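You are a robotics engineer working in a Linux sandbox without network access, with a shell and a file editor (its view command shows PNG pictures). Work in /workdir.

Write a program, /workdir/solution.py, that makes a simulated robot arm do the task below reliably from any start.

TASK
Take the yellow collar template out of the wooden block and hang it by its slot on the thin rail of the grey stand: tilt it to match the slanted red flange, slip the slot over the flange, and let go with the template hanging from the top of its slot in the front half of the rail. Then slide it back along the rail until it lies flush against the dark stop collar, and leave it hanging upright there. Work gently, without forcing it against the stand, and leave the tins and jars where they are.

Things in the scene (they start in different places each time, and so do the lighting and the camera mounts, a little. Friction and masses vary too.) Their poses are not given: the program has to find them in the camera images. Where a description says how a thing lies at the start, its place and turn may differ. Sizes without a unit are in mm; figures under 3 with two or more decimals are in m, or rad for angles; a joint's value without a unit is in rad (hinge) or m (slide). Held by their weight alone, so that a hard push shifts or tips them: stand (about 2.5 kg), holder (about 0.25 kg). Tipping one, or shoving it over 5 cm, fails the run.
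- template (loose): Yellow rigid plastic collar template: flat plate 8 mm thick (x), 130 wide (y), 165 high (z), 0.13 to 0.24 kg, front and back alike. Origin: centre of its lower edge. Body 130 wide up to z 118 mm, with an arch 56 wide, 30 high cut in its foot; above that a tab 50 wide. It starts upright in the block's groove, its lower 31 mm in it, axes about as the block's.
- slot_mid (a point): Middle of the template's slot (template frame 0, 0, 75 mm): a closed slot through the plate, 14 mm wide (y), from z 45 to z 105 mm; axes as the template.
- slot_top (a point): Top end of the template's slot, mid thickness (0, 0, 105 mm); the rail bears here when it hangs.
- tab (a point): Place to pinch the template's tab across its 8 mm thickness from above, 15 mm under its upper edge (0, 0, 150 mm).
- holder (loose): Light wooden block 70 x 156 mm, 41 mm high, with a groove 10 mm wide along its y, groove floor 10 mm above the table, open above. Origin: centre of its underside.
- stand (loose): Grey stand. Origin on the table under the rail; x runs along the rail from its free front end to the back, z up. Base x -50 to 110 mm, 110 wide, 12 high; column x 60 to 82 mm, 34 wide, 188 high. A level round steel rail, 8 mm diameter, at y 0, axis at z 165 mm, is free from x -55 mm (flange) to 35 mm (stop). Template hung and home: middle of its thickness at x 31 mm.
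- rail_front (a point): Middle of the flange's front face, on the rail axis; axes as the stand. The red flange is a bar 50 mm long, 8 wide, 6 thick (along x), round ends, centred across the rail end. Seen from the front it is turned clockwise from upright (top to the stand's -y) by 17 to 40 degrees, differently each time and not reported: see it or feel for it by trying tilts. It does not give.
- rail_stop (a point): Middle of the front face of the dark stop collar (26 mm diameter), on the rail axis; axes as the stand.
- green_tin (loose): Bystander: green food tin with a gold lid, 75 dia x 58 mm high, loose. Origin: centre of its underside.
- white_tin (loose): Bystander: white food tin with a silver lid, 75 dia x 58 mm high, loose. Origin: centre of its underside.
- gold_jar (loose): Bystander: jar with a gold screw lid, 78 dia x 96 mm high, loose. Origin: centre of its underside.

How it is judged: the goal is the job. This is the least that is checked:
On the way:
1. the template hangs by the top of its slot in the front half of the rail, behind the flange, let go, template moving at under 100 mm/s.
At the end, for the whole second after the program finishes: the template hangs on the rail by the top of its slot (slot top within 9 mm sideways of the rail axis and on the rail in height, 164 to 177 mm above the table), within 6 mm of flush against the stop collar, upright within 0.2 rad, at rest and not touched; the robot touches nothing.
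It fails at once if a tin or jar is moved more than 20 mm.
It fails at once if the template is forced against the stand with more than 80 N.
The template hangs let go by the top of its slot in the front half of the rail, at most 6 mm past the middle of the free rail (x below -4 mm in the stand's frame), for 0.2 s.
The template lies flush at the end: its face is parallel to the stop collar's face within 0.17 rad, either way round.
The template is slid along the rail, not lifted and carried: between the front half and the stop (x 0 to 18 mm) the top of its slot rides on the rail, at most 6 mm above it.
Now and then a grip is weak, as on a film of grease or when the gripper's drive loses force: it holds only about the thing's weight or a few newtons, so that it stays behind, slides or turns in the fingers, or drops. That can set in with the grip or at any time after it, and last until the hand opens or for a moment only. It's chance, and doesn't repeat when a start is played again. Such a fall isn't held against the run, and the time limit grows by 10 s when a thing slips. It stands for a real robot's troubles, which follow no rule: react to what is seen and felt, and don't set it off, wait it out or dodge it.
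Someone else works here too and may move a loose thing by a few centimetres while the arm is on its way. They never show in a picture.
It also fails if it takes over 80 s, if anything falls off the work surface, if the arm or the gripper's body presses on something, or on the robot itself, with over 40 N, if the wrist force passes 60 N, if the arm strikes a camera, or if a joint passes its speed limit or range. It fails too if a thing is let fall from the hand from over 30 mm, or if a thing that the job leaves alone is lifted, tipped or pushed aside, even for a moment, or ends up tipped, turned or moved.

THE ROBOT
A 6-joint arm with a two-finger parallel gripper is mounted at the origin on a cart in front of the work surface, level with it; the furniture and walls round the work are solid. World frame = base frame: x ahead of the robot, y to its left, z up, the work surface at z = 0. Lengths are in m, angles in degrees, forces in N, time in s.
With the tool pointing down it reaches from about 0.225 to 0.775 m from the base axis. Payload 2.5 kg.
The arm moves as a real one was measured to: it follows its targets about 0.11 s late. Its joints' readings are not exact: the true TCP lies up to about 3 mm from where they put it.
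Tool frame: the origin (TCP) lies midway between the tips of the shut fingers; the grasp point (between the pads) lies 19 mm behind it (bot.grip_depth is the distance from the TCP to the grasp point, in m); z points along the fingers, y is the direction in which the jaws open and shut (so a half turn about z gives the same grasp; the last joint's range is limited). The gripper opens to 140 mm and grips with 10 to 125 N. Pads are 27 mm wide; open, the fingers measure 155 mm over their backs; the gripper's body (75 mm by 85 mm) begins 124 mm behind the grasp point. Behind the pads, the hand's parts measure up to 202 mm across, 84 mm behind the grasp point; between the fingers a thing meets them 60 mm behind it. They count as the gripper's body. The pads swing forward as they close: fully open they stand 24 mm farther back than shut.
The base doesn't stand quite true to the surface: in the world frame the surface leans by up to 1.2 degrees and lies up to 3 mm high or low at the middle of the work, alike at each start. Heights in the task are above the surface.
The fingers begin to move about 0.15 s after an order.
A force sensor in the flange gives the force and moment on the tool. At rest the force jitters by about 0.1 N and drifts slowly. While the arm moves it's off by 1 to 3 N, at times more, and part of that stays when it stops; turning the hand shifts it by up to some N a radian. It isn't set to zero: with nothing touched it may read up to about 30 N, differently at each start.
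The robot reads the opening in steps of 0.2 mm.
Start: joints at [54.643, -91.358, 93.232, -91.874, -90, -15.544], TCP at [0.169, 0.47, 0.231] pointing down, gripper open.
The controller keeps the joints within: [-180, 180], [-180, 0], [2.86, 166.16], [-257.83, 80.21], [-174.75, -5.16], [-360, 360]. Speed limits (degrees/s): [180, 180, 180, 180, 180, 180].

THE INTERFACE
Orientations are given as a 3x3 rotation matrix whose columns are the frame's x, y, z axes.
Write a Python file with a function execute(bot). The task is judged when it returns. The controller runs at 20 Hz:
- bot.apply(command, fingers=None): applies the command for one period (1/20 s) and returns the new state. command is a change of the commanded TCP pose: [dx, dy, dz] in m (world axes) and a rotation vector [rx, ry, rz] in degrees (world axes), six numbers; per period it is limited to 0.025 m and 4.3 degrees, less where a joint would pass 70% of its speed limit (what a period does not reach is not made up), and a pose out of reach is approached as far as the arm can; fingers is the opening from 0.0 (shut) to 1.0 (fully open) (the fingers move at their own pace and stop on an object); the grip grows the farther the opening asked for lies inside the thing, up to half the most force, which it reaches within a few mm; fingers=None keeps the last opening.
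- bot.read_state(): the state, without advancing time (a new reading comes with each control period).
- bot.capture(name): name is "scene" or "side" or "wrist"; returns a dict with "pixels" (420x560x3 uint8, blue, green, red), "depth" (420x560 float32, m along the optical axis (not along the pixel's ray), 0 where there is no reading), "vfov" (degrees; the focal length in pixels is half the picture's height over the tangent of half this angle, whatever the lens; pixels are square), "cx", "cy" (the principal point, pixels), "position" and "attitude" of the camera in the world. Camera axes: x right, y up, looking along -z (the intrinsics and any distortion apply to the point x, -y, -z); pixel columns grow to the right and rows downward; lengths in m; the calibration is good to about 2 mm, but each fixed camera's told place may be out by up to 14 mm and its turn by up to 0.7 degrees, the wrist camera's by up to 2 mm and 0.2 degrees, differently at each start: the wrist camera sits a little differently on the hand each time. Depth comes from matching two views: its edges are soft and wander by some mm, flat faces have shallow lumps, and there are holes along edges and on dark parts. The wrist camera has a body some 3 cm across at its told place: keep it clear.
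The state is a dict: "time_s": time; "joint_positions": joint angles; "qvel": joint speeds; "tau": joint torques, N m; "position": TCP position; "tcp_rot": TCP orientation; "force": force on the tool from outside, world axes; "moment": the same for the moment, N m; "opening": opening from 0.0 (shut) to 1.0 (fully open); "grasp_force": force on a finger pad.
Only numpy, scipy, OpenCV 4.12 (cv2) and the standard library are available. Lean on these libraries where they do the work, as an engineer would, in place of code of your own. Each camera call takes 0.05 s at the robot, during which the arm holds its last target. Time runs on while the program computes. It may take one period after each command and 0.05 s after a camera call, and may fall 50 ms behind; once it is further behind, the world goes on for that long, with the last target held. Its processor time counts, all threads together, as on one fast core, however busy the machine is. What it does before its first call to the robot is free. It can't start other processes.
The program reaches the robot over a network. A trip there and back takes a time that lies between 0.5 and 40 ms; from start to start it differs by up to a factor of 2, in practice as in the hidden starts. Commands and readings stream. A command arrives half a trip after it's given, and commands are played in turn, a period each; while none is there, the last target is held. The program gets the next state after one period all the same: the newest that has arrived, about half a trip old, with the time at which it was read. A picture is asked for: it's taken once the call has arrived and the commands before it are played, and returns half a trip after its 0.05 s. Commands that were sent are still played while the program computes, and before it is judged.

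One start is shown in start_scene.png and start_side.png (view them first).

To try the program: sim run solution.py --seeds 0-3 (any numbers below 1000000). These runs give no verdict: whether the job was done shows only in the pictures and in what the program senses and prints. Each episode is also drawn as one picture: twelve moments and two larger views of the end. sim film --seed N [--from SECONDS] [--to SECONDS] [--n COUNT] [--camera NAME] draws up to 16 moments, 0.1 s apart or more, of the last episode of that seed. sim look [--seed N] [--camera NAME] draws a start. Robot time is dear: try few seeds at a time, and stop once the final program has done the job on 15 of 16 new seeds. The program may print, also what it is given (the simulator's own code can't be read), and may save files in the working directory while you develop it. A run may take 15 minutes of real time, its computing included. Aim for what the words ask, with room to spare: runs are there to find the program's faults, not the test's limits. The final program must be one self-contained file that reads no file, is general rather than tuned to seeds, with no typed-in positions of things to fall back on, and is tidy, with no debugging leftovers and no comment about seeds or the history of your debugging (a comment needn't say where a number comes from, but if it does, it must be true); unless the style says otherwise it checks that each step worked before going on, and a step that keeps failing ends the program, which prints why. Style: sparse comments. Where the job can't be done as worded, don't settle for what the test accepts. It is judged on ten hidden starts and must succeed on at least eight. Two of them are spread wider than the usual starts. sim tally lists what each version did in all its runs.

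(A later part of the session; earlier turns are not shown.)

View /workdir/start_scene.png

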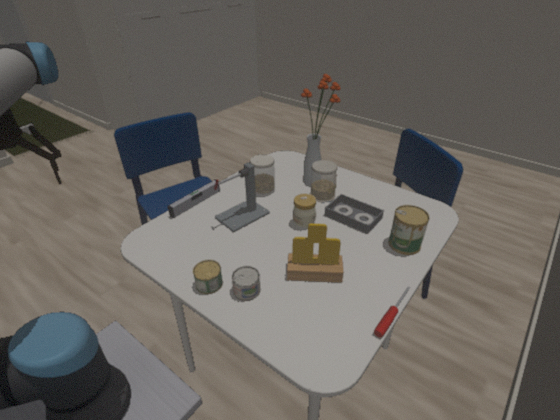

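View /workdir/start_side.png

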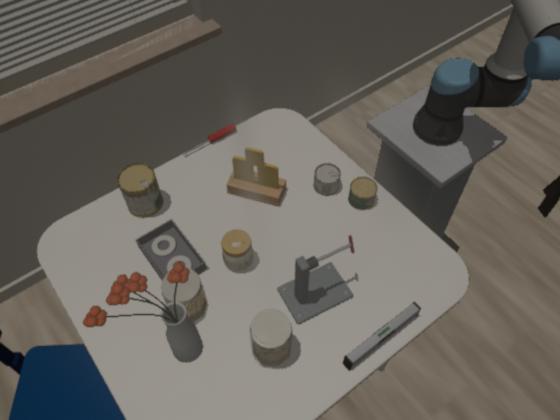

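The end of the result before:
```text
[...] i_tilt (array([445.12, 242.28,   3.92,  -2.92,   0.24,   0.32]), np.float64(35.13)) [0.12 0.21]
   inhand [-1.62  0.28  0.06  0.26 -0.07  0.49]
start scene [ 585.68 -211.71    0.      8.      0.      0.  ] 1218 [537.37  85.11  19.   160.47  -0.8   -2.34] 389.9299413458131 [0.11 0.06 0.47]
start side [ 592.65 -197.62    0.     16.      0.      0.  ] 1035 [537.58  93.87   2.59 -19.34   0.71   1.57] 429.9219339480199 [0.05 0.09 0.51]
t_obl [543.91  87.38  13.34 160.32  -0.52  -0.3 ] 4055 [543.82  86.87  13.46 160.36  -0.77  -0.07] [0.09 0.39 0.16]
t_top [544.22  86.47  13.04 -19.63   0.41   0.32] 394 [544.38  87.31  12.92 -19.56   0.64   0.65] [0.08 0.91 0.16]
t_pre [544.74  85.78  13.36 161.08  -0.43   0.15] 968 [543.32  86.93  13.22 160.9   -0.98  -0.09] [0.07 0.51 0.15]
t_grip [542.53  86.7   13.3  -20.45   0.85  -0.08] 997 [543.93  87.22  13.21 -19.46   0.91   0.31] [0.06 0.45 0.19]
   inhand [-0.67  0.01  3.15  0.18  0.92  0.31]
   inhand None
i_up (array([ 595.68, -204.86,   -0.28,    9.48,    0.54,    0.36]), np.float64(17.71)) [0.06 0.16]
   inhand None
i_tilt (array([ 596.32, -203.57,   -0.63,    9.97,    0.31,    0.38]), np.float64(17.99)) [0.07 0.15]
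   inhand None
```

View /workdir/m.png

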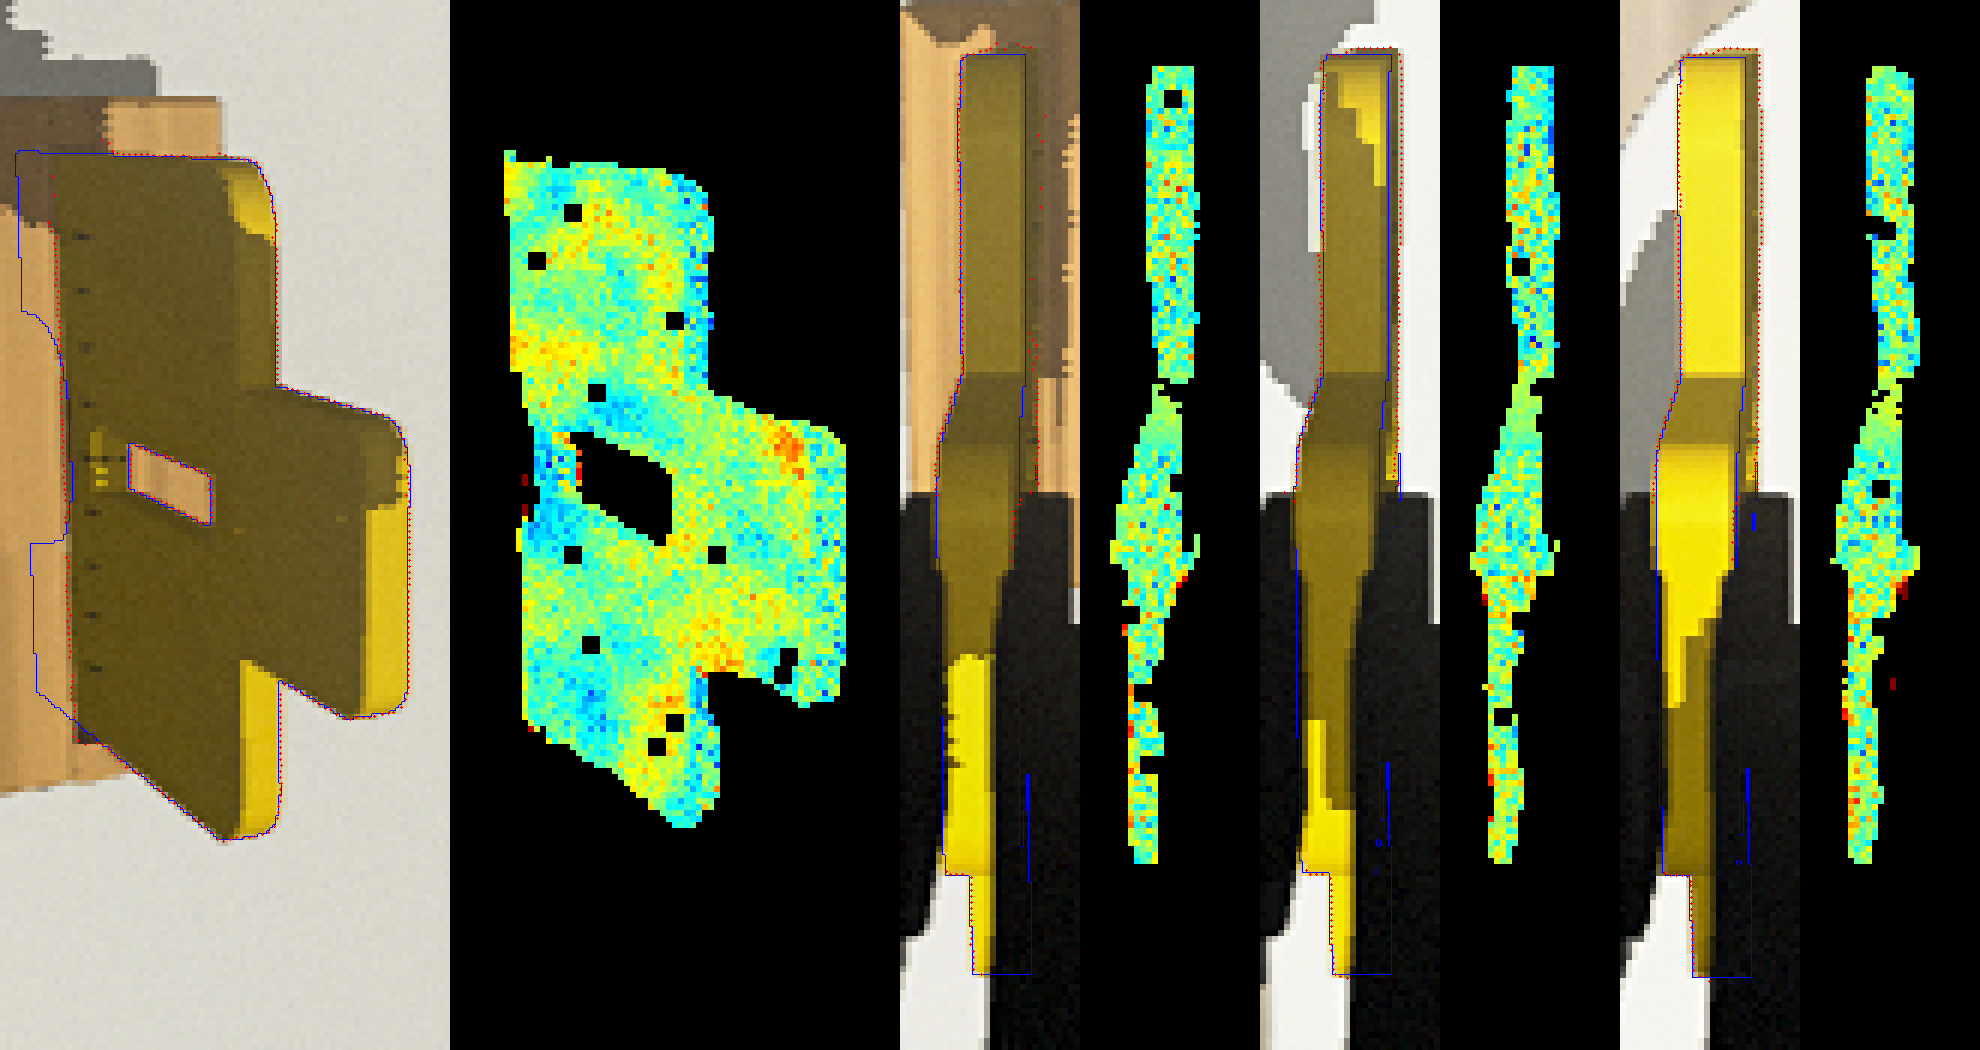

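```bash
cd /workdir; cat > b_job.py <<'E'


# Link offset, length and twist of each joint, and where the TCP sits on the last one.
LINKS = ((0.1625, 0, 90), (0, -0.425, 0), (0, -0.3922, 0), (0.1333, 0, 90), (0.0997, 0, -90), (0.0996, 0, 0))
LINK_POSES = [shift(length, 0, offset) @ turn("x", angle) for offset, length, angle in LINKS]
BASE = turn("z", 180)
TOOL = shift(z=0.2438) @ turn("z", -90)
JOINT_ROOM = np.array([(-120, 120), (-165, -10), (15, 155), (-225, 30), (-165, -15), (-350, 350)])


def forward(joints):
    T = BASE
    for angle, link in zip(joints, LINK_POSES):
        T = T @ turn("z", angle) @ link
    return T @ TOOL


def inverse(T, near=0.0):
    """Joint angles for a TCP pose, elbow up and with the last near a given angle; None if it's awkward."""
    upper, fore, side = LINKS[1][1], LINKS[2][1], LINKS[3][0]
    flange = T @ inv(TOOL)
    wrist = carry(flange, (0, 0, -LINKS[5][0]))
    if norm(wrist[:2]) < side + 0.07:
        return None
    q1 = np.degrees(np.arctan2(wrist[1], wrist[0]) - np.arcsin(side / norm(wrist[:2])))
    rest = inv(BASE @ turn("z", q1) @ LINK_POSES[0]) @ flange
    q5 = -np.degrees(np.arccos(np.clip(rest[2, 2], -1, 1)))
    q6 = np.degrees(np.arctan2(rest[2, 1], -rest[2, 0]))
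    pitch = np.degrees(np.arctan2(rest[1, 2], rest[0, 2]))
    x, y = (rest @ inv(turn("z", q5) @ LINK_POSES[4] @ turn("z", q6) @ LINK_POSES[5]))[:2, 3]
    bend = np.arccos(np.clip((x * x + y * y - upper ** 2 - fore ** 2) / (2 * upper * fore), -1, 1))
    q2 = np.degrees(np.arctan2(y, x) - np.arctan2(fore * np.sin(bend), upper + fore * np.cos(bend)))
    q3 = np.degrees(bend)
    q6 = min((q for q in q6 + np.array([-360, 0, 360]) if abs(q) < 290), key=lambda q: abs(q - near))
    joints = np.array([q1, q2 % -360, q3, (pitch - q2 - q3 - 90) % -360 + 90, q5, q6])
    return joints if np.all((joints > JOINT_ROOM[:, 0]) & (joints < JOINT_ROOM[:, 1])) else None


def hand_is_clear(T, points, opening):
    """Whether the hand, its camera and the wrist keep clear of the points."""
    local = carry(inv(T), points)
    x, y, z = local.T
    back = (0, 0.04, 0.09, 0.14, 0.2, 0.24, 0.42)
    across = np.interp(-z, back, (opening / 2 + 0.014, opening / 2 + 0.03, 0.09, 0.085, 0.05, 0.06, 0.12))
    wide = np.interp(-z, back, (0.018, 0.022, 0.028, 0.045, 0.05, 0.06, 0.12))
    inside = (z < 0.003) & (-z < back[-1]) & (np.abs(y) < across) & (np.abs(x) < wide)
    return (inside | (norm(local - (0.067, 0.009, -0.223), axis=1) < 0.045)).sum() < 8


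def eased(duration):
    count = int(1.5 * duration / DT) + 4
    s = np.arange(1, count + 1) / count
    return s * s * (3 - 2 * s)


class Arm:
    def __init__(self, bot):
        self.bot = bot
        self.state = bot.read_state()
        self.target = self.tcp
        self.holding = False

    @property
    def tcp(self):
        return pose(self.state["position"], self.state["tcp_rot"])

    @property
    def gap(self):
        return self.state["opening"] * JAW_SPAN

    def step(self, T, opening=None):
        self.state = self.bot.apply(np.concatenate(difference(self.target, T)),
                                    None if opening is None else opening / JAW_SPAN)
        self.target = T
        if self.holding and self.gap < 3 * MM:
            self.holding = False
            raise Setback("the template slipped out of the fingers")

    def wait(self, seconds):
        for _ in range(round(seconds / DT)):
            self.step(self.target)

    def look(self):
        self.wait(0.3)
        return View(self.bot.capture("wrist"))

    def jaws(self, opening):
        """Move the fingers and wait until they stop."""
        self.holding = False
        gaps = []
        while len(gaps) < 8 or (np.ptp(gaps[-3:]) > 0.3 * MM and len(gaps) < 60):
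            self.step(self.target, opening)
            gaps.append(self.gap)

    def follow(self, path, limit, opening=None):
        """Run through a list of poses. Stops and returns False if the force changes by more than limit."""
        start, rest = self.target, self.state["force"]
        for T in path + 3 * path[-1:]:
            self.step(T, opening)
            allowance = 0.2 * norm(difference(start, T)[1])
            if norm(self.state["force"] - rest) > limit + allowance:
                offset, rotation = difference(self.target, self.tcp)
                for _ in range(2):
                    self.step(shift(*offset / 2) @ self.target @ twist((0, 0, 0), rotation @ self.target[:3, :3] / 2))
                return False
        return True

    def glide(self, T, speed=0.15, limit=12.0, pivot=np.eye(4), opening=None):
        """Move in a straight line, turning about a point given in the tool frame."""
        start = self.target @ pivot
        offset, rotation = difference(start, T @ pivot)
        path = [shift(*s * offset) @ start @ twist((0, 0, 0), s * rotation @ start[:3, :3]) @ inv(pivot)
                for s in eased(max(norm(offset) / speed, norm(rotation) / 35))]
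        return self.follow(path, limit, opening)

    def move(self, T, speed=0.15, **options):
        if not self.glide(T, speed, **options):
            raise Setback("the hand or the template met something on its way")

    def feel(self, offset, speed, limit):
        """Creep by an offset at an even pace; True if something was touched."""
        count = int(norm(offset) / speed / DT) + 1
        return not self.follow([shift(*offset * (i + 1) / count) @ self.target for i in range(count)], limit)

    def travel(self, T, opening=None):
        """A long move, interpolated in the joints and no lower than its ends."""
        start = self.state["joint_positions"]
        end = inverse(T, start[5])
        if end is None:
            raise Setback("the place is out of the arm's reach")
        first, last = self.target[:3, 3] - forward(start)[:3, 3], T[:3, 3] - forward(end)[:3, 3]
        offset, rotation = difference(self.target, T)
        path = []
        for s in eased(max(np.abs(end - start).max() / 70, norm(offset) / 0.28, norm(rotation) / 50)):
            P = shift(*first + s * (last - first)) @ forward(start + s * (end - start))
            P[2, 3] = max(P[2, 3], T[2, 3] - (1 - s) * offset[2])
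            path.append(P)
        if not self.follow(path + [T], 20.0, opening):
            raise Setback("the hand or the template met something on its way")


DOWN = turn("x", 180)
HALF_TURN = turn("z", 180)
PINCH = shift(z=0.132) @ turn("z", 90) @ DOWN
TRAVEL_Z = 0.28
RELEASE_X = -30 * MM
HANG_Z = RAIL_Z + RAIL_RADIUS - SLOT_TOP
APPROACH_GAP, RELEASE_GAP, SLIDE_GAP = 50 * MM, 28 * MM, 9 * MM
FIRM_GRIP = 35.0


def edge_grip(lean):
    """The tool in the template's frame, across the tab's width, leaning from the -x normal towards the tab."""
    return shift(z=0.141 - 0.008 * np.sin(np.radians(lean))) @ turn("y", 90 + lean)


def facing(template, direction):
    """The same template pose, with its x axis on the side of direction."""
    return template if template[:3, 0] @ direction > 0 else template @ HALF_TURN


class Job:
    def __init__(self, bot):
        self.bot, self.arm = bot, Arm(bot)
        self.start = self.arm.target
        self.stand = self.room = self.grip = self.seat = None
        self.slants = []
        self.hung_in_front = False

    @property
    def slant(self):
        return np.median(self.slants[-3:]) if self.slants else 28.0

    def survey(self):
        """Find the template, and the stand if need be, in the fixed cameras."""
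        views = [View(self.bot.capture(name)) for name in ("side", "scene")]
        if self.stand is None:
            self.stand = max(map(find_stand, views), key=lambda found: found[1])[0]
            self.slants = []
            if self.stand is None:
                raise Setback("the stand isn't to be seen")
        if self.room is None:
            points = np.concatenate([view.points[view.smooth & ~view.yellow][::3] for view in views])
            self.room = points[(points[:, 2] > 0.1) & (points[:, 0] > 0.35)
                               & (norm(points[:, :2] - self.stand[:2, 3], axis=1) > 0.13)]
        else:
            views.append(self.arm.look())
        return max(map(find_template, views), key=lambda found: found[1])[0]

    def sight_stand(self, view):
        found = fit_stand(view, self.stand, self.slant)
        if found:
            self.stand = found[0]
            self.slants.append(found[1])
        return bool(found)

    def sight_template(self, view, guess):
        template = fit_template(view, guess)
        if template is None:
            found = find_template(view)[0]
            template = None if found is None else fit_template(view, found)
        return None if template is None else facing(template, guess[:3, 0])

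    def rise(self):
        arm = self.arm
        if arm.target[2, 3] < TRAVEL_Z - 0.01:
            arm.move(arm.target @ shift(z=-0.04), limit=20.0)
            arm.move(shift(z=max(0, TRAVEL_Z - arm.target[2, 3])) @ arm.target, 0.25, limit=20.0)

    def locate(self):
        """Find the template and take a close look at it from above."""
        arm = self.arm
        self.rise()
        rough = self.survey()
        if rough is None:
            arm.travel(shift(z=TRAVEL_Z - self.start[2, 3]) @ self.start)
            rough = self.survey()
        if rough is None:
            raise Setback("the template isn't to be seen")
        middle = carry(rough, (0, 0, 0.09))
        upright = abs(rough[2, 0]) < 0.5
        rough = facing(rough, middle * (1, 1, 0))
        above = level(middle, rough[:3, 0] if upright else middle, (0, 0, 1)) @ shift(-0.03) @ PINCH
        above[2, 3] = max(TRAVEL_Z, middle[2] + 0.15)
        arm.travel(above, APPROACH_GAP if upright else JAW_SPAN)
        view = arm.look()
        if norm(middle[:2] - self.stand[:2, 3]) < 0.15:
            self.sight_stand(view)
        template = self.sight_template(view, rough)
        if template is None:
            raise Setback("the template isn't where the fixed cameras put it")
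        return template

    def rail_place(self, template):
        """How far along the rail the template hangs by the top of its slot; None if it doesn't."""
        x, y, z = carry(inv(self.stand) @ template, (0, 0, SLOT_TOP))
        on_rail = -0.054 < x < 0.036 and abs(y) < 0.008 and abs(z - RAIL_Z - RAIL_RADIUS) < 0.005
        return x if on_rail and self.slants else None

    def straddle(self, template, tolerance):
        """Bring the open fingers round the tab, looking again on arrival."""
        arm = self.arm
        template = facing(template, arm.target[:3, 1])
        for _ in range(4):
            goal = template @ PINCH
            x, y, z = (inv(goal) @ arm.tcp)[:3, 3]
            if close_to(arm.tcp, goal, tolerance, 2.5):
                return template
            if z > -0.04 and max(abs(x), abs(y) + 0.007) > arm.gap / 2:
                arm.move(arm.target @ shift(z=-0.06))
            elif z <= -0.04 and not close_to(arm.tcp, goal @ shift(z=-0.05), 0.005, 4):
                arm.move(goal @ shift(z=-0.05), 0.2, opening=APPROACH_GAP)
            else:
                arm.move(goal, 0.07, limit=7.0)
            template = self.sight_template(arm.look(), template)
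            if template is None:
                raise Setback("lost sight of the template")
        if not close_to(arm.tcp, template @ PINCH, 2 * tolerance, 4):
            raise Setback("couldn't bring the fingers round the tab")
        return template

    def close(self, template, width):
        arm = self.arm
        for _ in range(3):
            arm.jaws(0)
            arm.wait(0.15)
            if abs(arm.gap - width) > 5 * MM:
                raise Setback("the fingers didn't close on the tab")
            if arm.state["grasp_force"] > FIRM_GRIP:
                break
            print("the grip is weak: opening and closing again")
            arm.jaws(width + 0.014)
        else:
            raise Setback("the grip stays weak")
        self.grip = inv(template) @ arm.tcp
        arm.holding = True

    def pick_standing(self, template):
        arm = self.arm
        template = self.straddle(template, 1.5 * MM)
        self.close(template, 2 * HALF_THICK)
        self.seat = template
        if norm(carry(template, (0, 0, SLOT_MID)) - carry(self.stand, (FLANGE_X, 0, RAIL_Z))) < 0.03:
            self.seat = None
            arm.move(shift(*-0.03 * self.stand[:3, 0]) @ arm.target, 0.02, limit=6.0)
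        arm.move(arm.target @ shift(z=-0.045), 0.08, limit=10.0)

    def pick_fallen(self, template):
        """Take the lying or leaning template by the edges of its tab, so that it can be hung with that grip."""
        arm = self.arm
        view = arm.look()
        template = facing(template, (0, 0, -1))
        points = view.points[view.smooth]
        heights = carry(inv(view.table), points)[:, 2]
        things = points[(heights > 0.006) & (heights < 0.2) & (template_distance(carry(inv(template), points)) > 0.007)]
        things, opening = np.r_[things, self.room], 0.066
        for lean in (40, 30, 50, 20, 10, 0, 60):
            goal = template @ edge_grip(lean)
            tips = carry(inv(view.table) @ goal, [(x, y, 0) for x in (-0.0135, 0.0135) for y in (-0.037, 0.037)])
            to_table = tips[:, 2].min() / max(-goal[2, 2], 0.1)
            goal = goal @ shift(z=min(to_table, 0.012))
            route = [goal @ shift(z=-back) for back in (0, 0.03, 0.06, 0.09)]
            if (goal[2, 2] < -0.5 and self.hanging_grip(inv(template) @ goal) is not None
                    and all(inverse(T) is not None and hand_is_clear(T, things, opening) for T in route)):
                break
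        else:
            raise Setback("the template lies where the hand can't take it")
        arm.travel(shift(z=TRAVEL_Z - route[-1][2, 3]) @ route[-1], opening)
        arm.move(goal @ shift(z=-0.04), 0.2)
        seen = fit_template(arm.look(), template)
        if seen is None:
            raise Setback("lost sight of the template")
        goal, template = seen @ inv(template) @ goal, seen
        arm.move(goal @ shift(z=-0.004), 0.06, limit=7.0)
        if arm.feel(goal[:3, 2] * 0.012, 0.012, 4.0):
            arm.move(arm.target @ shift(z=-2.5 * MM), limit=40.0)
        self.close(template, 50 * MM)
        self.seat = None
        arm.move(shift(z=0.06) @ arm.target, 0.08, limit=15.0)

    def threading(self, x, slant):
        """The template's pose with its slot lined up with the flange."""
        return self.stand @ shift(x, 0, RAIL_Z) @ turn("x", slant) @ shift(z=-SLOT_MID)

    def hanging_grip(self, grip):
        """The grip, or the same seen from the template's other face, whichever lets the arm hang it."""
        poses = [self.stand @ shift(-0.1, 0, 0.21), self.threading(-0.1, self.slant + 5),
                 self.threading(RELEASE_X, self.slant + 5), self.stand @ shift(RELEASE_X, 0, HANG_Z)]
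        for option in sorted((grip, HALF_TURN @ grip), key=lambda G: -G[0, 1] - G[0, 2]):
            if all(inverse(T @ option) is not None and hand_is_clear(T @ option, self.room, 0.05) for T in poses):
                return option
        return None

    def sight_held(self):
        """Look at the held template and the stand; returns whether the stand was seen."""
        view = self.arm.look()
        held = self.arm.tcp @ inv(self.grip)
        template = fit_template(view, held)
        tab = shift(z=0.148)
        swings = [turn("x" if self.arm.gap < 0.02 else "y", angle) for angle in (20, -20, 40, -40, 65, -65, 90, -90)]
        while template is None and swings:
            template = fit_template(view, held @ tab @ swings.pop(0) @ inv(tab), 0.03)
        if template is None:
            raise Setback("the template isn't to be seen in the hand")
        self.grip = inv(template) @ self.arm.tcp
        return self.sight_stand(view)

    def grip_has_failed(self):
        slipped = not any(close_to(self.grip, G, 0.018, 15) for G in (PINCH, HALF_TURN @ PINCH))
        return self.seat is not None and (slipped or self.arm.state["grasp_force"] < FIRM_GRIP)

    def lift_clear(self):
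        arm = self.arm
        lowest = carry(arm.target @ inv(self.grip), CORNERS)[:, 2].min()
        arm.move(shift(z=max(0, 0.205 - lowest)) @ arm.target, 0.2)

    def put_back(self):
        """Stand the template in its block again and ease the fingers off it, ready for a fresh grip."""
        arm = self.arm
        print("the grip isn't holding: back to the block for a fresh one")
        self.lift_clear()
        self.grip = min(self.grip, HALF_TURN @ self.grip, key=lambda G: -G[0, 1])
        arm.travel(shift(z=0.2) @ self.seat @ self.grip)
        for height in (0.06, 0.04):
            self.sight_held()
            arm.move(self.seat @ shift(z=height) @ self.grip)
        arm.feel(-0.045 * self.seat[:3, 2], 0.025, 5.0)
        arm.jaws(0.016)
        template = self.sight_template(arm.look(), arm.tcp @ inv(self.grip))
        if template is None:
            raise Setback("lost sight of the template")
        return template

    def line_up(self, x, slant):
        """Look and correct until the slot faces the flange from x; False if the grip won't hold it there."""
        arm = self.arm
        for stage in (x - 0.025, x, x, x):
            arm.move(self.threading(stage, slant) @ self.grip, pivot=inv(self.grip) @ shift(z=SLOT_MID), limit=8.0)
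            self.sight_held()
            if self.grip_has_failed():
                return False
            held = inv(self.threading(x, slant) @ shift(z=SLOT_MID)) @ arm.tcp @ inv(self.grip) @ shift(z=SLOT_MID)
            if abs(held[0, 3]) < 4 * MM and abs(held[1, 3]) < 0.8 * MM and abs(held[2, 3]) < 1.5 * MM \
                    and abs(difference(np.eye(4), held)[1][0]) < 1.5:
                break
        return True

    def thread(self, attempt):
        """Slip the slot over the flange; True once the template is behind it, False if it was backed off."""
        arm = self.arm
        along = self.stand[:3, 0]

        def place():
            return carry(inv(self.stand) @ arm.target @ inv(self.grip), (0, 0, SLOT_MID))[0]

        sideways = (0, 0, 1.5, -1.5)[attempt] * MM * self.threading(0, self.slant)[:3, 1]
        arm.feel(along * (-0.069 - place()) + sideways, 0.025, 4.0)
        if not arm.feel(along * (-0.048 - place()), 0.014, 4.0) or place() > -0.05:
            arm.glide(shift(*along * (RELEASE_X - place())) @ arm.target, 0.04, 5.0)
            return True
        print("the template met the flange: backing off")
        if not arm.glide(shift(*along * (-0.08 - place())) @ arm.target, 0.025, 12.0):
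            raise Setback("the template is caught on the flange")
        return False

    def hang(self):
        """Hang the held template in the front half of the rail; returns where it was left."""
        arm = self.arm
        self.lift_clear()
        self.sight_held()
        self.grip = self.hanging_grip(self.grip)
        if self.grip is None:
            raise Setback("the rail can't be reached with this grip")
        arm.travel(self.stand @ shift(-0.1, 0, 0.21) @ self.grip)
        if not self.sight_held():
            self.stand = None
            self.survey()
            arm.travel(self.stand @ shift(-0.13, 0, 0.24) @ self.grip)
            if not self.sight_held():
                raise Setback("the flange isn't to be seen")
        for attempt in range(4):
            if self.grip_has_failed() or not self.line_up(-0.078, self.slant):
                return self.put_back()
            if self.thread(attempt):
                return self.set_on_rail()
        raise Setback("the slot won't pass the flange")

    def set_on_rail(self):
        arm = self.arm
        self.seat = None
        self.sight_held()
        rail = carry(self.grip @ inv(arm.tcp) @ self.stand, (RELEASE_X, 0, RAIL_Z))
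        height = np.clip(rail[2], SLOT_MID, SLOT_TOP - RAIL_RADIUS - MM)
        arm.glide(self.stand @ shift(RELEASE_X, 0, RAIL_Z - height) @ self.grip, 0.03, 6.0,
                  pivot=inv(self.grip) @ shift(z=height))
        self.sight_held()
        if arm.glide(self.stand @ shift(RELEASE_X, 0, HANG_Z + 1.5 * MM) @ self.grip, 0.04, 5.0):
            arm.wait(0.15)
            arm.feel(-3 * MM * self.stand[:3, 2], 0.005, 2.0)
        pinched = arm.gap < 0.02
        arm.jaws(RELEASE_GAP if pinched else 0.075)
        arm.wait(0.4)
        template = self.sight_template(arm.look(), arm.tcp @ inv(self.grip))
        return template if pinched else None

    def slide(self, template, goal_x):
        """Push the template along the rail with its tab loose between the pads, so that its weight stays on the rail."""
        arm = self.arm
        template = self.straddle(template, 4 * MM)
        along = self.stand[:3, 0]
        x = carry(inv(self.stand) @ template, (0, 0, 0.135))[0]
        side = np.eye(4) if template[:3, 0] @ along > 0 else HALF_TURN
        arm.move(self.stand @ shift(x, 0, HANG_Z) @ side @ PINCH, 0.03)
        arm.jaws(SLIDE_GAP)
        short = 4 * MM if goal_x == HOME_X else 0
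        if not arm.glide(shift(*along * (goal_x - short - x)) @ arm.target, 0.04, 6.0):
            print("the template stuck on the rail")
        elif short:
            arm.wait(0.15)
            if arm.feel(along * (short + 4 * MM), 0.005, 3.0):
                arm.move(shift(*-0.5 * MM * along) @ arm.target, limit=20.0)
        arm.jaws(RELEASE_GAP)
        arm.move(arm.target @ shift(z=-0.06), 0.1)
        view = arm.look()
        self.sight_stand(view)
        return self.sight_template(view, self.stand @ shift(goal_x, 0, HANG_Z))

    def is_home(self, template):
        """Whether the template hangs flush and upright, and is still so a moment later."""
        for _ in range(6):
            template = facing(template, self.stand[:3, 0])
            roll, pitch, yaw = difference(np.eye(4), inv(self.stand) @ template)[1]
            place = self.rail_place(template)
            if place is None or place < HOME_X - 2.5 * MM or np.hypot(pitch, yaw) > 5 or abs(roll) > 7:
                return False
            before, template = template, fit_template(self.arm.look(), template)
            if template is None:
                return False
            if abs(difference(np.eye(4), inv(before) @ template)[1][0]) < 0.6:
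                return True
        return False

    def advance(self, template):
        """Take the next step from where the template is; returns where it's seen afterwards, if it is."""
        place = self.rail_place(template)
        if place is not None:
            self.hung_in_front |= place < -0.01
            return self.slide(template, HOME_X if self.hung_in_front else RELEASE_X)
        if template[2, 2] > 0.7 and abs(template[2, 0]) < 0.5:
            self.pick_standing(template)
        else:
            self.pick_fallen(template)
        return self.hang()

    def let_go(self):
        """After a setback, leave the template somewhere firm and free the hand."""
        arm = self.arm
        if arm.holding and self.seat is not None:
            return self.put_back()
        if arm.holding and not arm.feel(np.array([0, 0, -0.25]), 0.03, 5.0):
            raise Setback("there is nothing to set the template down on")
        arm.jaws(max(arm.gap + 0.012, RELEASE_GAP))
        arm.wait(0.4)
        return None

    def run(self):
        template, reason, setbacks, recover = None, "the template won't stay at the stop", 0, False
        for _ in range(12):
            try:
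                if recover:
                    template, recover = self.let_go(), False
                if template is None:
                    template = self.locate()
                if self.hung_in_front and self.is_home(template):
                    print("done: the template hangs flush against the stop collar")
                    return
                template = self.advance(template)
            except Setback as setback:
                print(f"{self.arm.state['time_s']:.1f} s: {setback}")
                reason, setbacks, recover = setback, setbacks + 1, True
                if setbacks == 5:
                    break
        print(f"gave up: {reason}")


def execute(bot):
    Job(bot).run()
E
cat > dbg.py <<'E'


import pickle, time as _t, os
np.set_printoptions(suppress=True,precision=1,linewidth=170)
_LOG={'states':[],'shots':[]}; _J=[None]
def _show(T): return None if T is None else np.r_[T[:3,3]*1e3,Rotation.from_matrix(T[:3,:3]).as_euler('ZYX',degrees=True)]
def _now(): return '%5.1f'%_J[0].arm.state['time_s']
class _Bot:
    def __init__(s,b): s.b=b
    def read_state(s): return s.b.read_state()
    def apply(s,c,f=None):
        st=s.b.apply(c,f); _LOG['states'].append((st,c,f)); return st
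    def capture(s,n):
        c=s.b.capture(n); j=_J[0]; _LOG['shots'].append((n,c,j.arm.state,j.stand,j.grip)); return c
def _wrap(cls,name,fmt=None):
    f=getattr(cls,name)
    def g(self,*a,**k):
        if fmt is None: print(_now(),name)
        r=f(self,*a,**k)
        if fmt:
            m=fmt(self,r,a)
            if m is not None: print(_now(),' ',name,m)
        return r
    setattr(cls,name,g)
for n in 'pick_standing pick_fallen hang put_back thread set_on_rail slide let_go'.split(): _wrap(Job,n)
_wrap(Job,'survey',lambda s,r,a:f'T {_show(r)} S {_show(s.stand)}')
_wrap(Job,'sight_template',lambda s,r,a:f'#{len(_LOG["shots"])-1} {_show(r)}'+('' if r is None else f' top-in-stand {_show(inv(s.stand)@r@shift(z=SLOT_TOP))}' if s.slants else ''))
_wrap(Job,'sight_held',lambda s,r,a:f'#{len(_LOG["shots"])-1} grip {_show(s.grip@inv(PINCH)@shift(z=.132))} {s.arm.state["grasp_force"]:.0f}N S {_show(s.stand)[:4] if r else None} {s.slants[-1] if r else 0:.1f}')
_f=Arm.follow
def _follow(s,path,limit,opening=None):
    n=len(_LOG['states']); f0=s.state['force']; r=_f(s,path,limit,opening)
    F=np.array([x[0]['force']-f0 for x in _LOG['states'][n:]]); pk=F[norm(F,axis=1).argmax()]
    if not r or (limit<=6 and norm(pk)>0.6*limit): print(_now(),'   follow',r,'limit',limit,'peak',pk,f'{len(F)-2}/{len(path)}')
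    return r
Arm.follow=_follow
def execute(bot):
    _J[0]=j=Job(_Bot(bot))
    try: j.run()
    finally:
        name='d/r_%d.pkl'%(_t.time()%1e6); print(_now(),name)
        pickle.dump(_LOG,open(name,'wb'))
E
cat > mk.sh <<'E'
cat a_vision.py b_job.py > solution.py; cat solution.py dbg.py > run.py
E
sh mk.sh; cat > t6.py <<'E'
from solution import *
import pickle,glob
np.set_printoptions(suppress=True,precision=2)
for f in sorted(glob.glob('d/p1*')):
    for t,n,c,s,T in pickle.load(open(f,'rb')):
        if n=='wrist': print(inverse(T,s['joint_positions'][5])-s['joint_positions'])
print(edge_grip(40))
E
python3 t6.py | tail -12; sim run run.py --seeds 0-1
```

```text
[ 0.09  0.01 -0.01 -0.05  0.04  0.09]
[ 0.1   0.06 -0.08  0.03 -0.04  0.09]
[ 0.08  0.04 -0.05  0.01  0.    0.07]
[ 0.07  0.04 -0.05  0.02 -0.    0.07]
[ 0.07  0.04 -0.05  0.02 -0.    0.07]
[ 0.07  0.04 -0.04  0.01 -0.    0.07]
[ 0.08  0.04 -0.04  0.    0.    0.08]
[ 0.07  0.    0.   -0.02  0.03  0.06]
[[-0.64  0.    0.77  0.  ]
 [ 0.    1.    0.    0.  ]
 [-0.77  0.   -0.64  0.14]
 [ 0.    0.    0.    1.  ]]
seed 0: ran (34.61 s, 0.61 s of it while the program computed)
  peaks (forces smoothed over 0.04 s; joint_speed as a share of its limit): {'wrist_N': 6.52, 'joint_speed': 0.27}
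  printed:
      1.1   survey T [536.   95.9   0.9 -19.    1.3   1.9] S [ 584.8 -209.5    0.     8.     0.     0. ]
      5.0   sight_template #2 [537.8  89.7  12.9 -22.    2.9   0.3]
      5.0 pick_standing
      6.5   sight_template #3 [544.4  86.4  13.1 -19.5   0.4   0.2]
      8.2   sight_template #4 [543.3  87.1  13.2 -18.8   1.    0.2]
     10.1 hang
     11.9   sight_held #5 grip [ -0.2  -0.1 132.2  -0.1  -0.5  -0.1] 62N S None 0.0
     14.3   sight_held #6 grip [ -0.1  -0.1 132.2   0.   -0.2  -0. ] 62N S [ 595.3 -204.8   -0.3    9.6] 17.9
     16.2   sight_held #7 grip [ -0.2  -0.1 132.1  -0.   -0.3   0. ] 62N S [ 596.1 -204.    -0.5   10.1] 17.9
     17.3   sight_held #8 grip [ -0.1  -0.2 132.1  -0.   -0.3   0.3] 62N S [ 596.  -204.3   -0.5    9.9] 17.9
     17.3 thread
     20.6 set_on_rail
     20.9   sight_held #9 grip [ -0.1  -0.3 132.1  -0.   -0.2   0.1] 62N S [ 596.1 -204.4   -0.5   10.1] 17.9
     22.4   sight_held #10 grip [ -0.1  -0.1 132.1  -0.1  -0.8  -0. ] 62N S [ 596.  -205.3    0.2    9.7] 18.0
     24.3    follow False limit 2.0 peak [-0.2  0.   4.9] 7/12
     25.5   sight_template #11 [ 566.4 -210.6   64.6    9.6    1.     0.4] top-in-stand [-29.8   0.2 169.1  -0.1   0.5  -0. ]
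     25.5 slide
     30.5    follow False limit 3.0 peak [-4.  -0.   2.3] 29/33
     32.8   sight_template #12 [ 626.  -201.4   64.1   10.2    0.8   -0.1] top-in-stand [ 30.4   0.5 169.    0.5   0.3  -0.4]
    done: the template hangs flush against the stop collar
     33.2 d/r_217390.pkl
seed 1: ran (40.92 s, 0.49 s of it while the program computed)
  peaks (forces smoothed over 0.04 s; joint_speed as a share of its limit): {'wrist_N': 4.29, 'joint_speed': 0.28}
  printed:
      1.1   survey T [ 603.9 -172.2    9.6 -135.7    0.6   -3.6] S [448.5 243.4   0.   -4.    0.    0. ]
      6.3   sight_template #2 [ 599.3 -177.4    9.6   44.7    0.5    0.5]
      6.3 pick_standing
      7.7   sight_template #3 [ 601.7 -175.3   10.1   44.7   -0.8    0.6]
      9.5   sight_template #4 [ 597.9 -179.4   10.2   44.8    2.     0.4]
     10.4   sight_template #5 [ 601.5 -175.7   10.3   44.7   -0.5    0.5]
     11.2   sight_template #6 [ 599.8 -177.4   10.2   45.     0.5    0.5]
    the grip is weak: opening and closing again
     14.0 hang
     15.8   sight_held #7 grip [  1.7  -0.  132.3  -0.2  -0.3  -0.1] 62N S None 0.0
     19.2   sight_held #8 grip [  1.7   0.1 132.3  -0.1  -0.2  -0. ] 62N S [444.7 241.6   4.   -3.5] 36.2
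     21.6   sight_held #9 grip [  1.9   0.2 132.3   0.   -0.1   0.1] 62N S [445.  242.5   3.8  -3. ] 34.8
     22.6   sight_held #10 grip [  1.8   0.1 132.3  -0.   -0.1   0.1] 62N S [445.  242.4   3.7  -3. ] 35.1
     22.6 thread
     25.9 set_on_rail
     26.2   sight_held #11 grip [  1.8   0.2 132.2  -0.   -0.1   0.2] 62N S [445.1 242.    3.3  -3.1] 35.0
     28.2    follow True limit 6.0 peak [-0.1  2.6  3.8] 35/34
     28.5   sight_held #12 grip [  2.1   0.2 132.3  -0.3   0.   -0. ] 62N S [444.9 241.4   4.3  -3.3] 34.3
     30.4    follow False limit 2.0 peak [-1.4 -0.3  6.1] 8/12
     31.5   sight_template #13 [415.3 242.9  68.7  -3.5   0.5   0.3] top-in-stand [-29.9   0.1 169.2  -0.1   0.1  -0. ]
     31.5 slide
     36.9    follow False limit 3.0 peak [-3.7 -0.1  2. ] 35/33
     39.1   sight_template #14 [475.1 238.2  68.1  -2.9   0.8  -0.1] top-in-stand [ 30.9   0.4 169.2   0.4   0.4  -0.5]
    done: the template hangs flush against the stop collar
     39.5 d/r_217417.pkl
seed 0 drawn, picture: /workdir/pics/film_6_0.png
seed 1 drawn, picture: /workdir/pics/film_6_1.png
2 run
```

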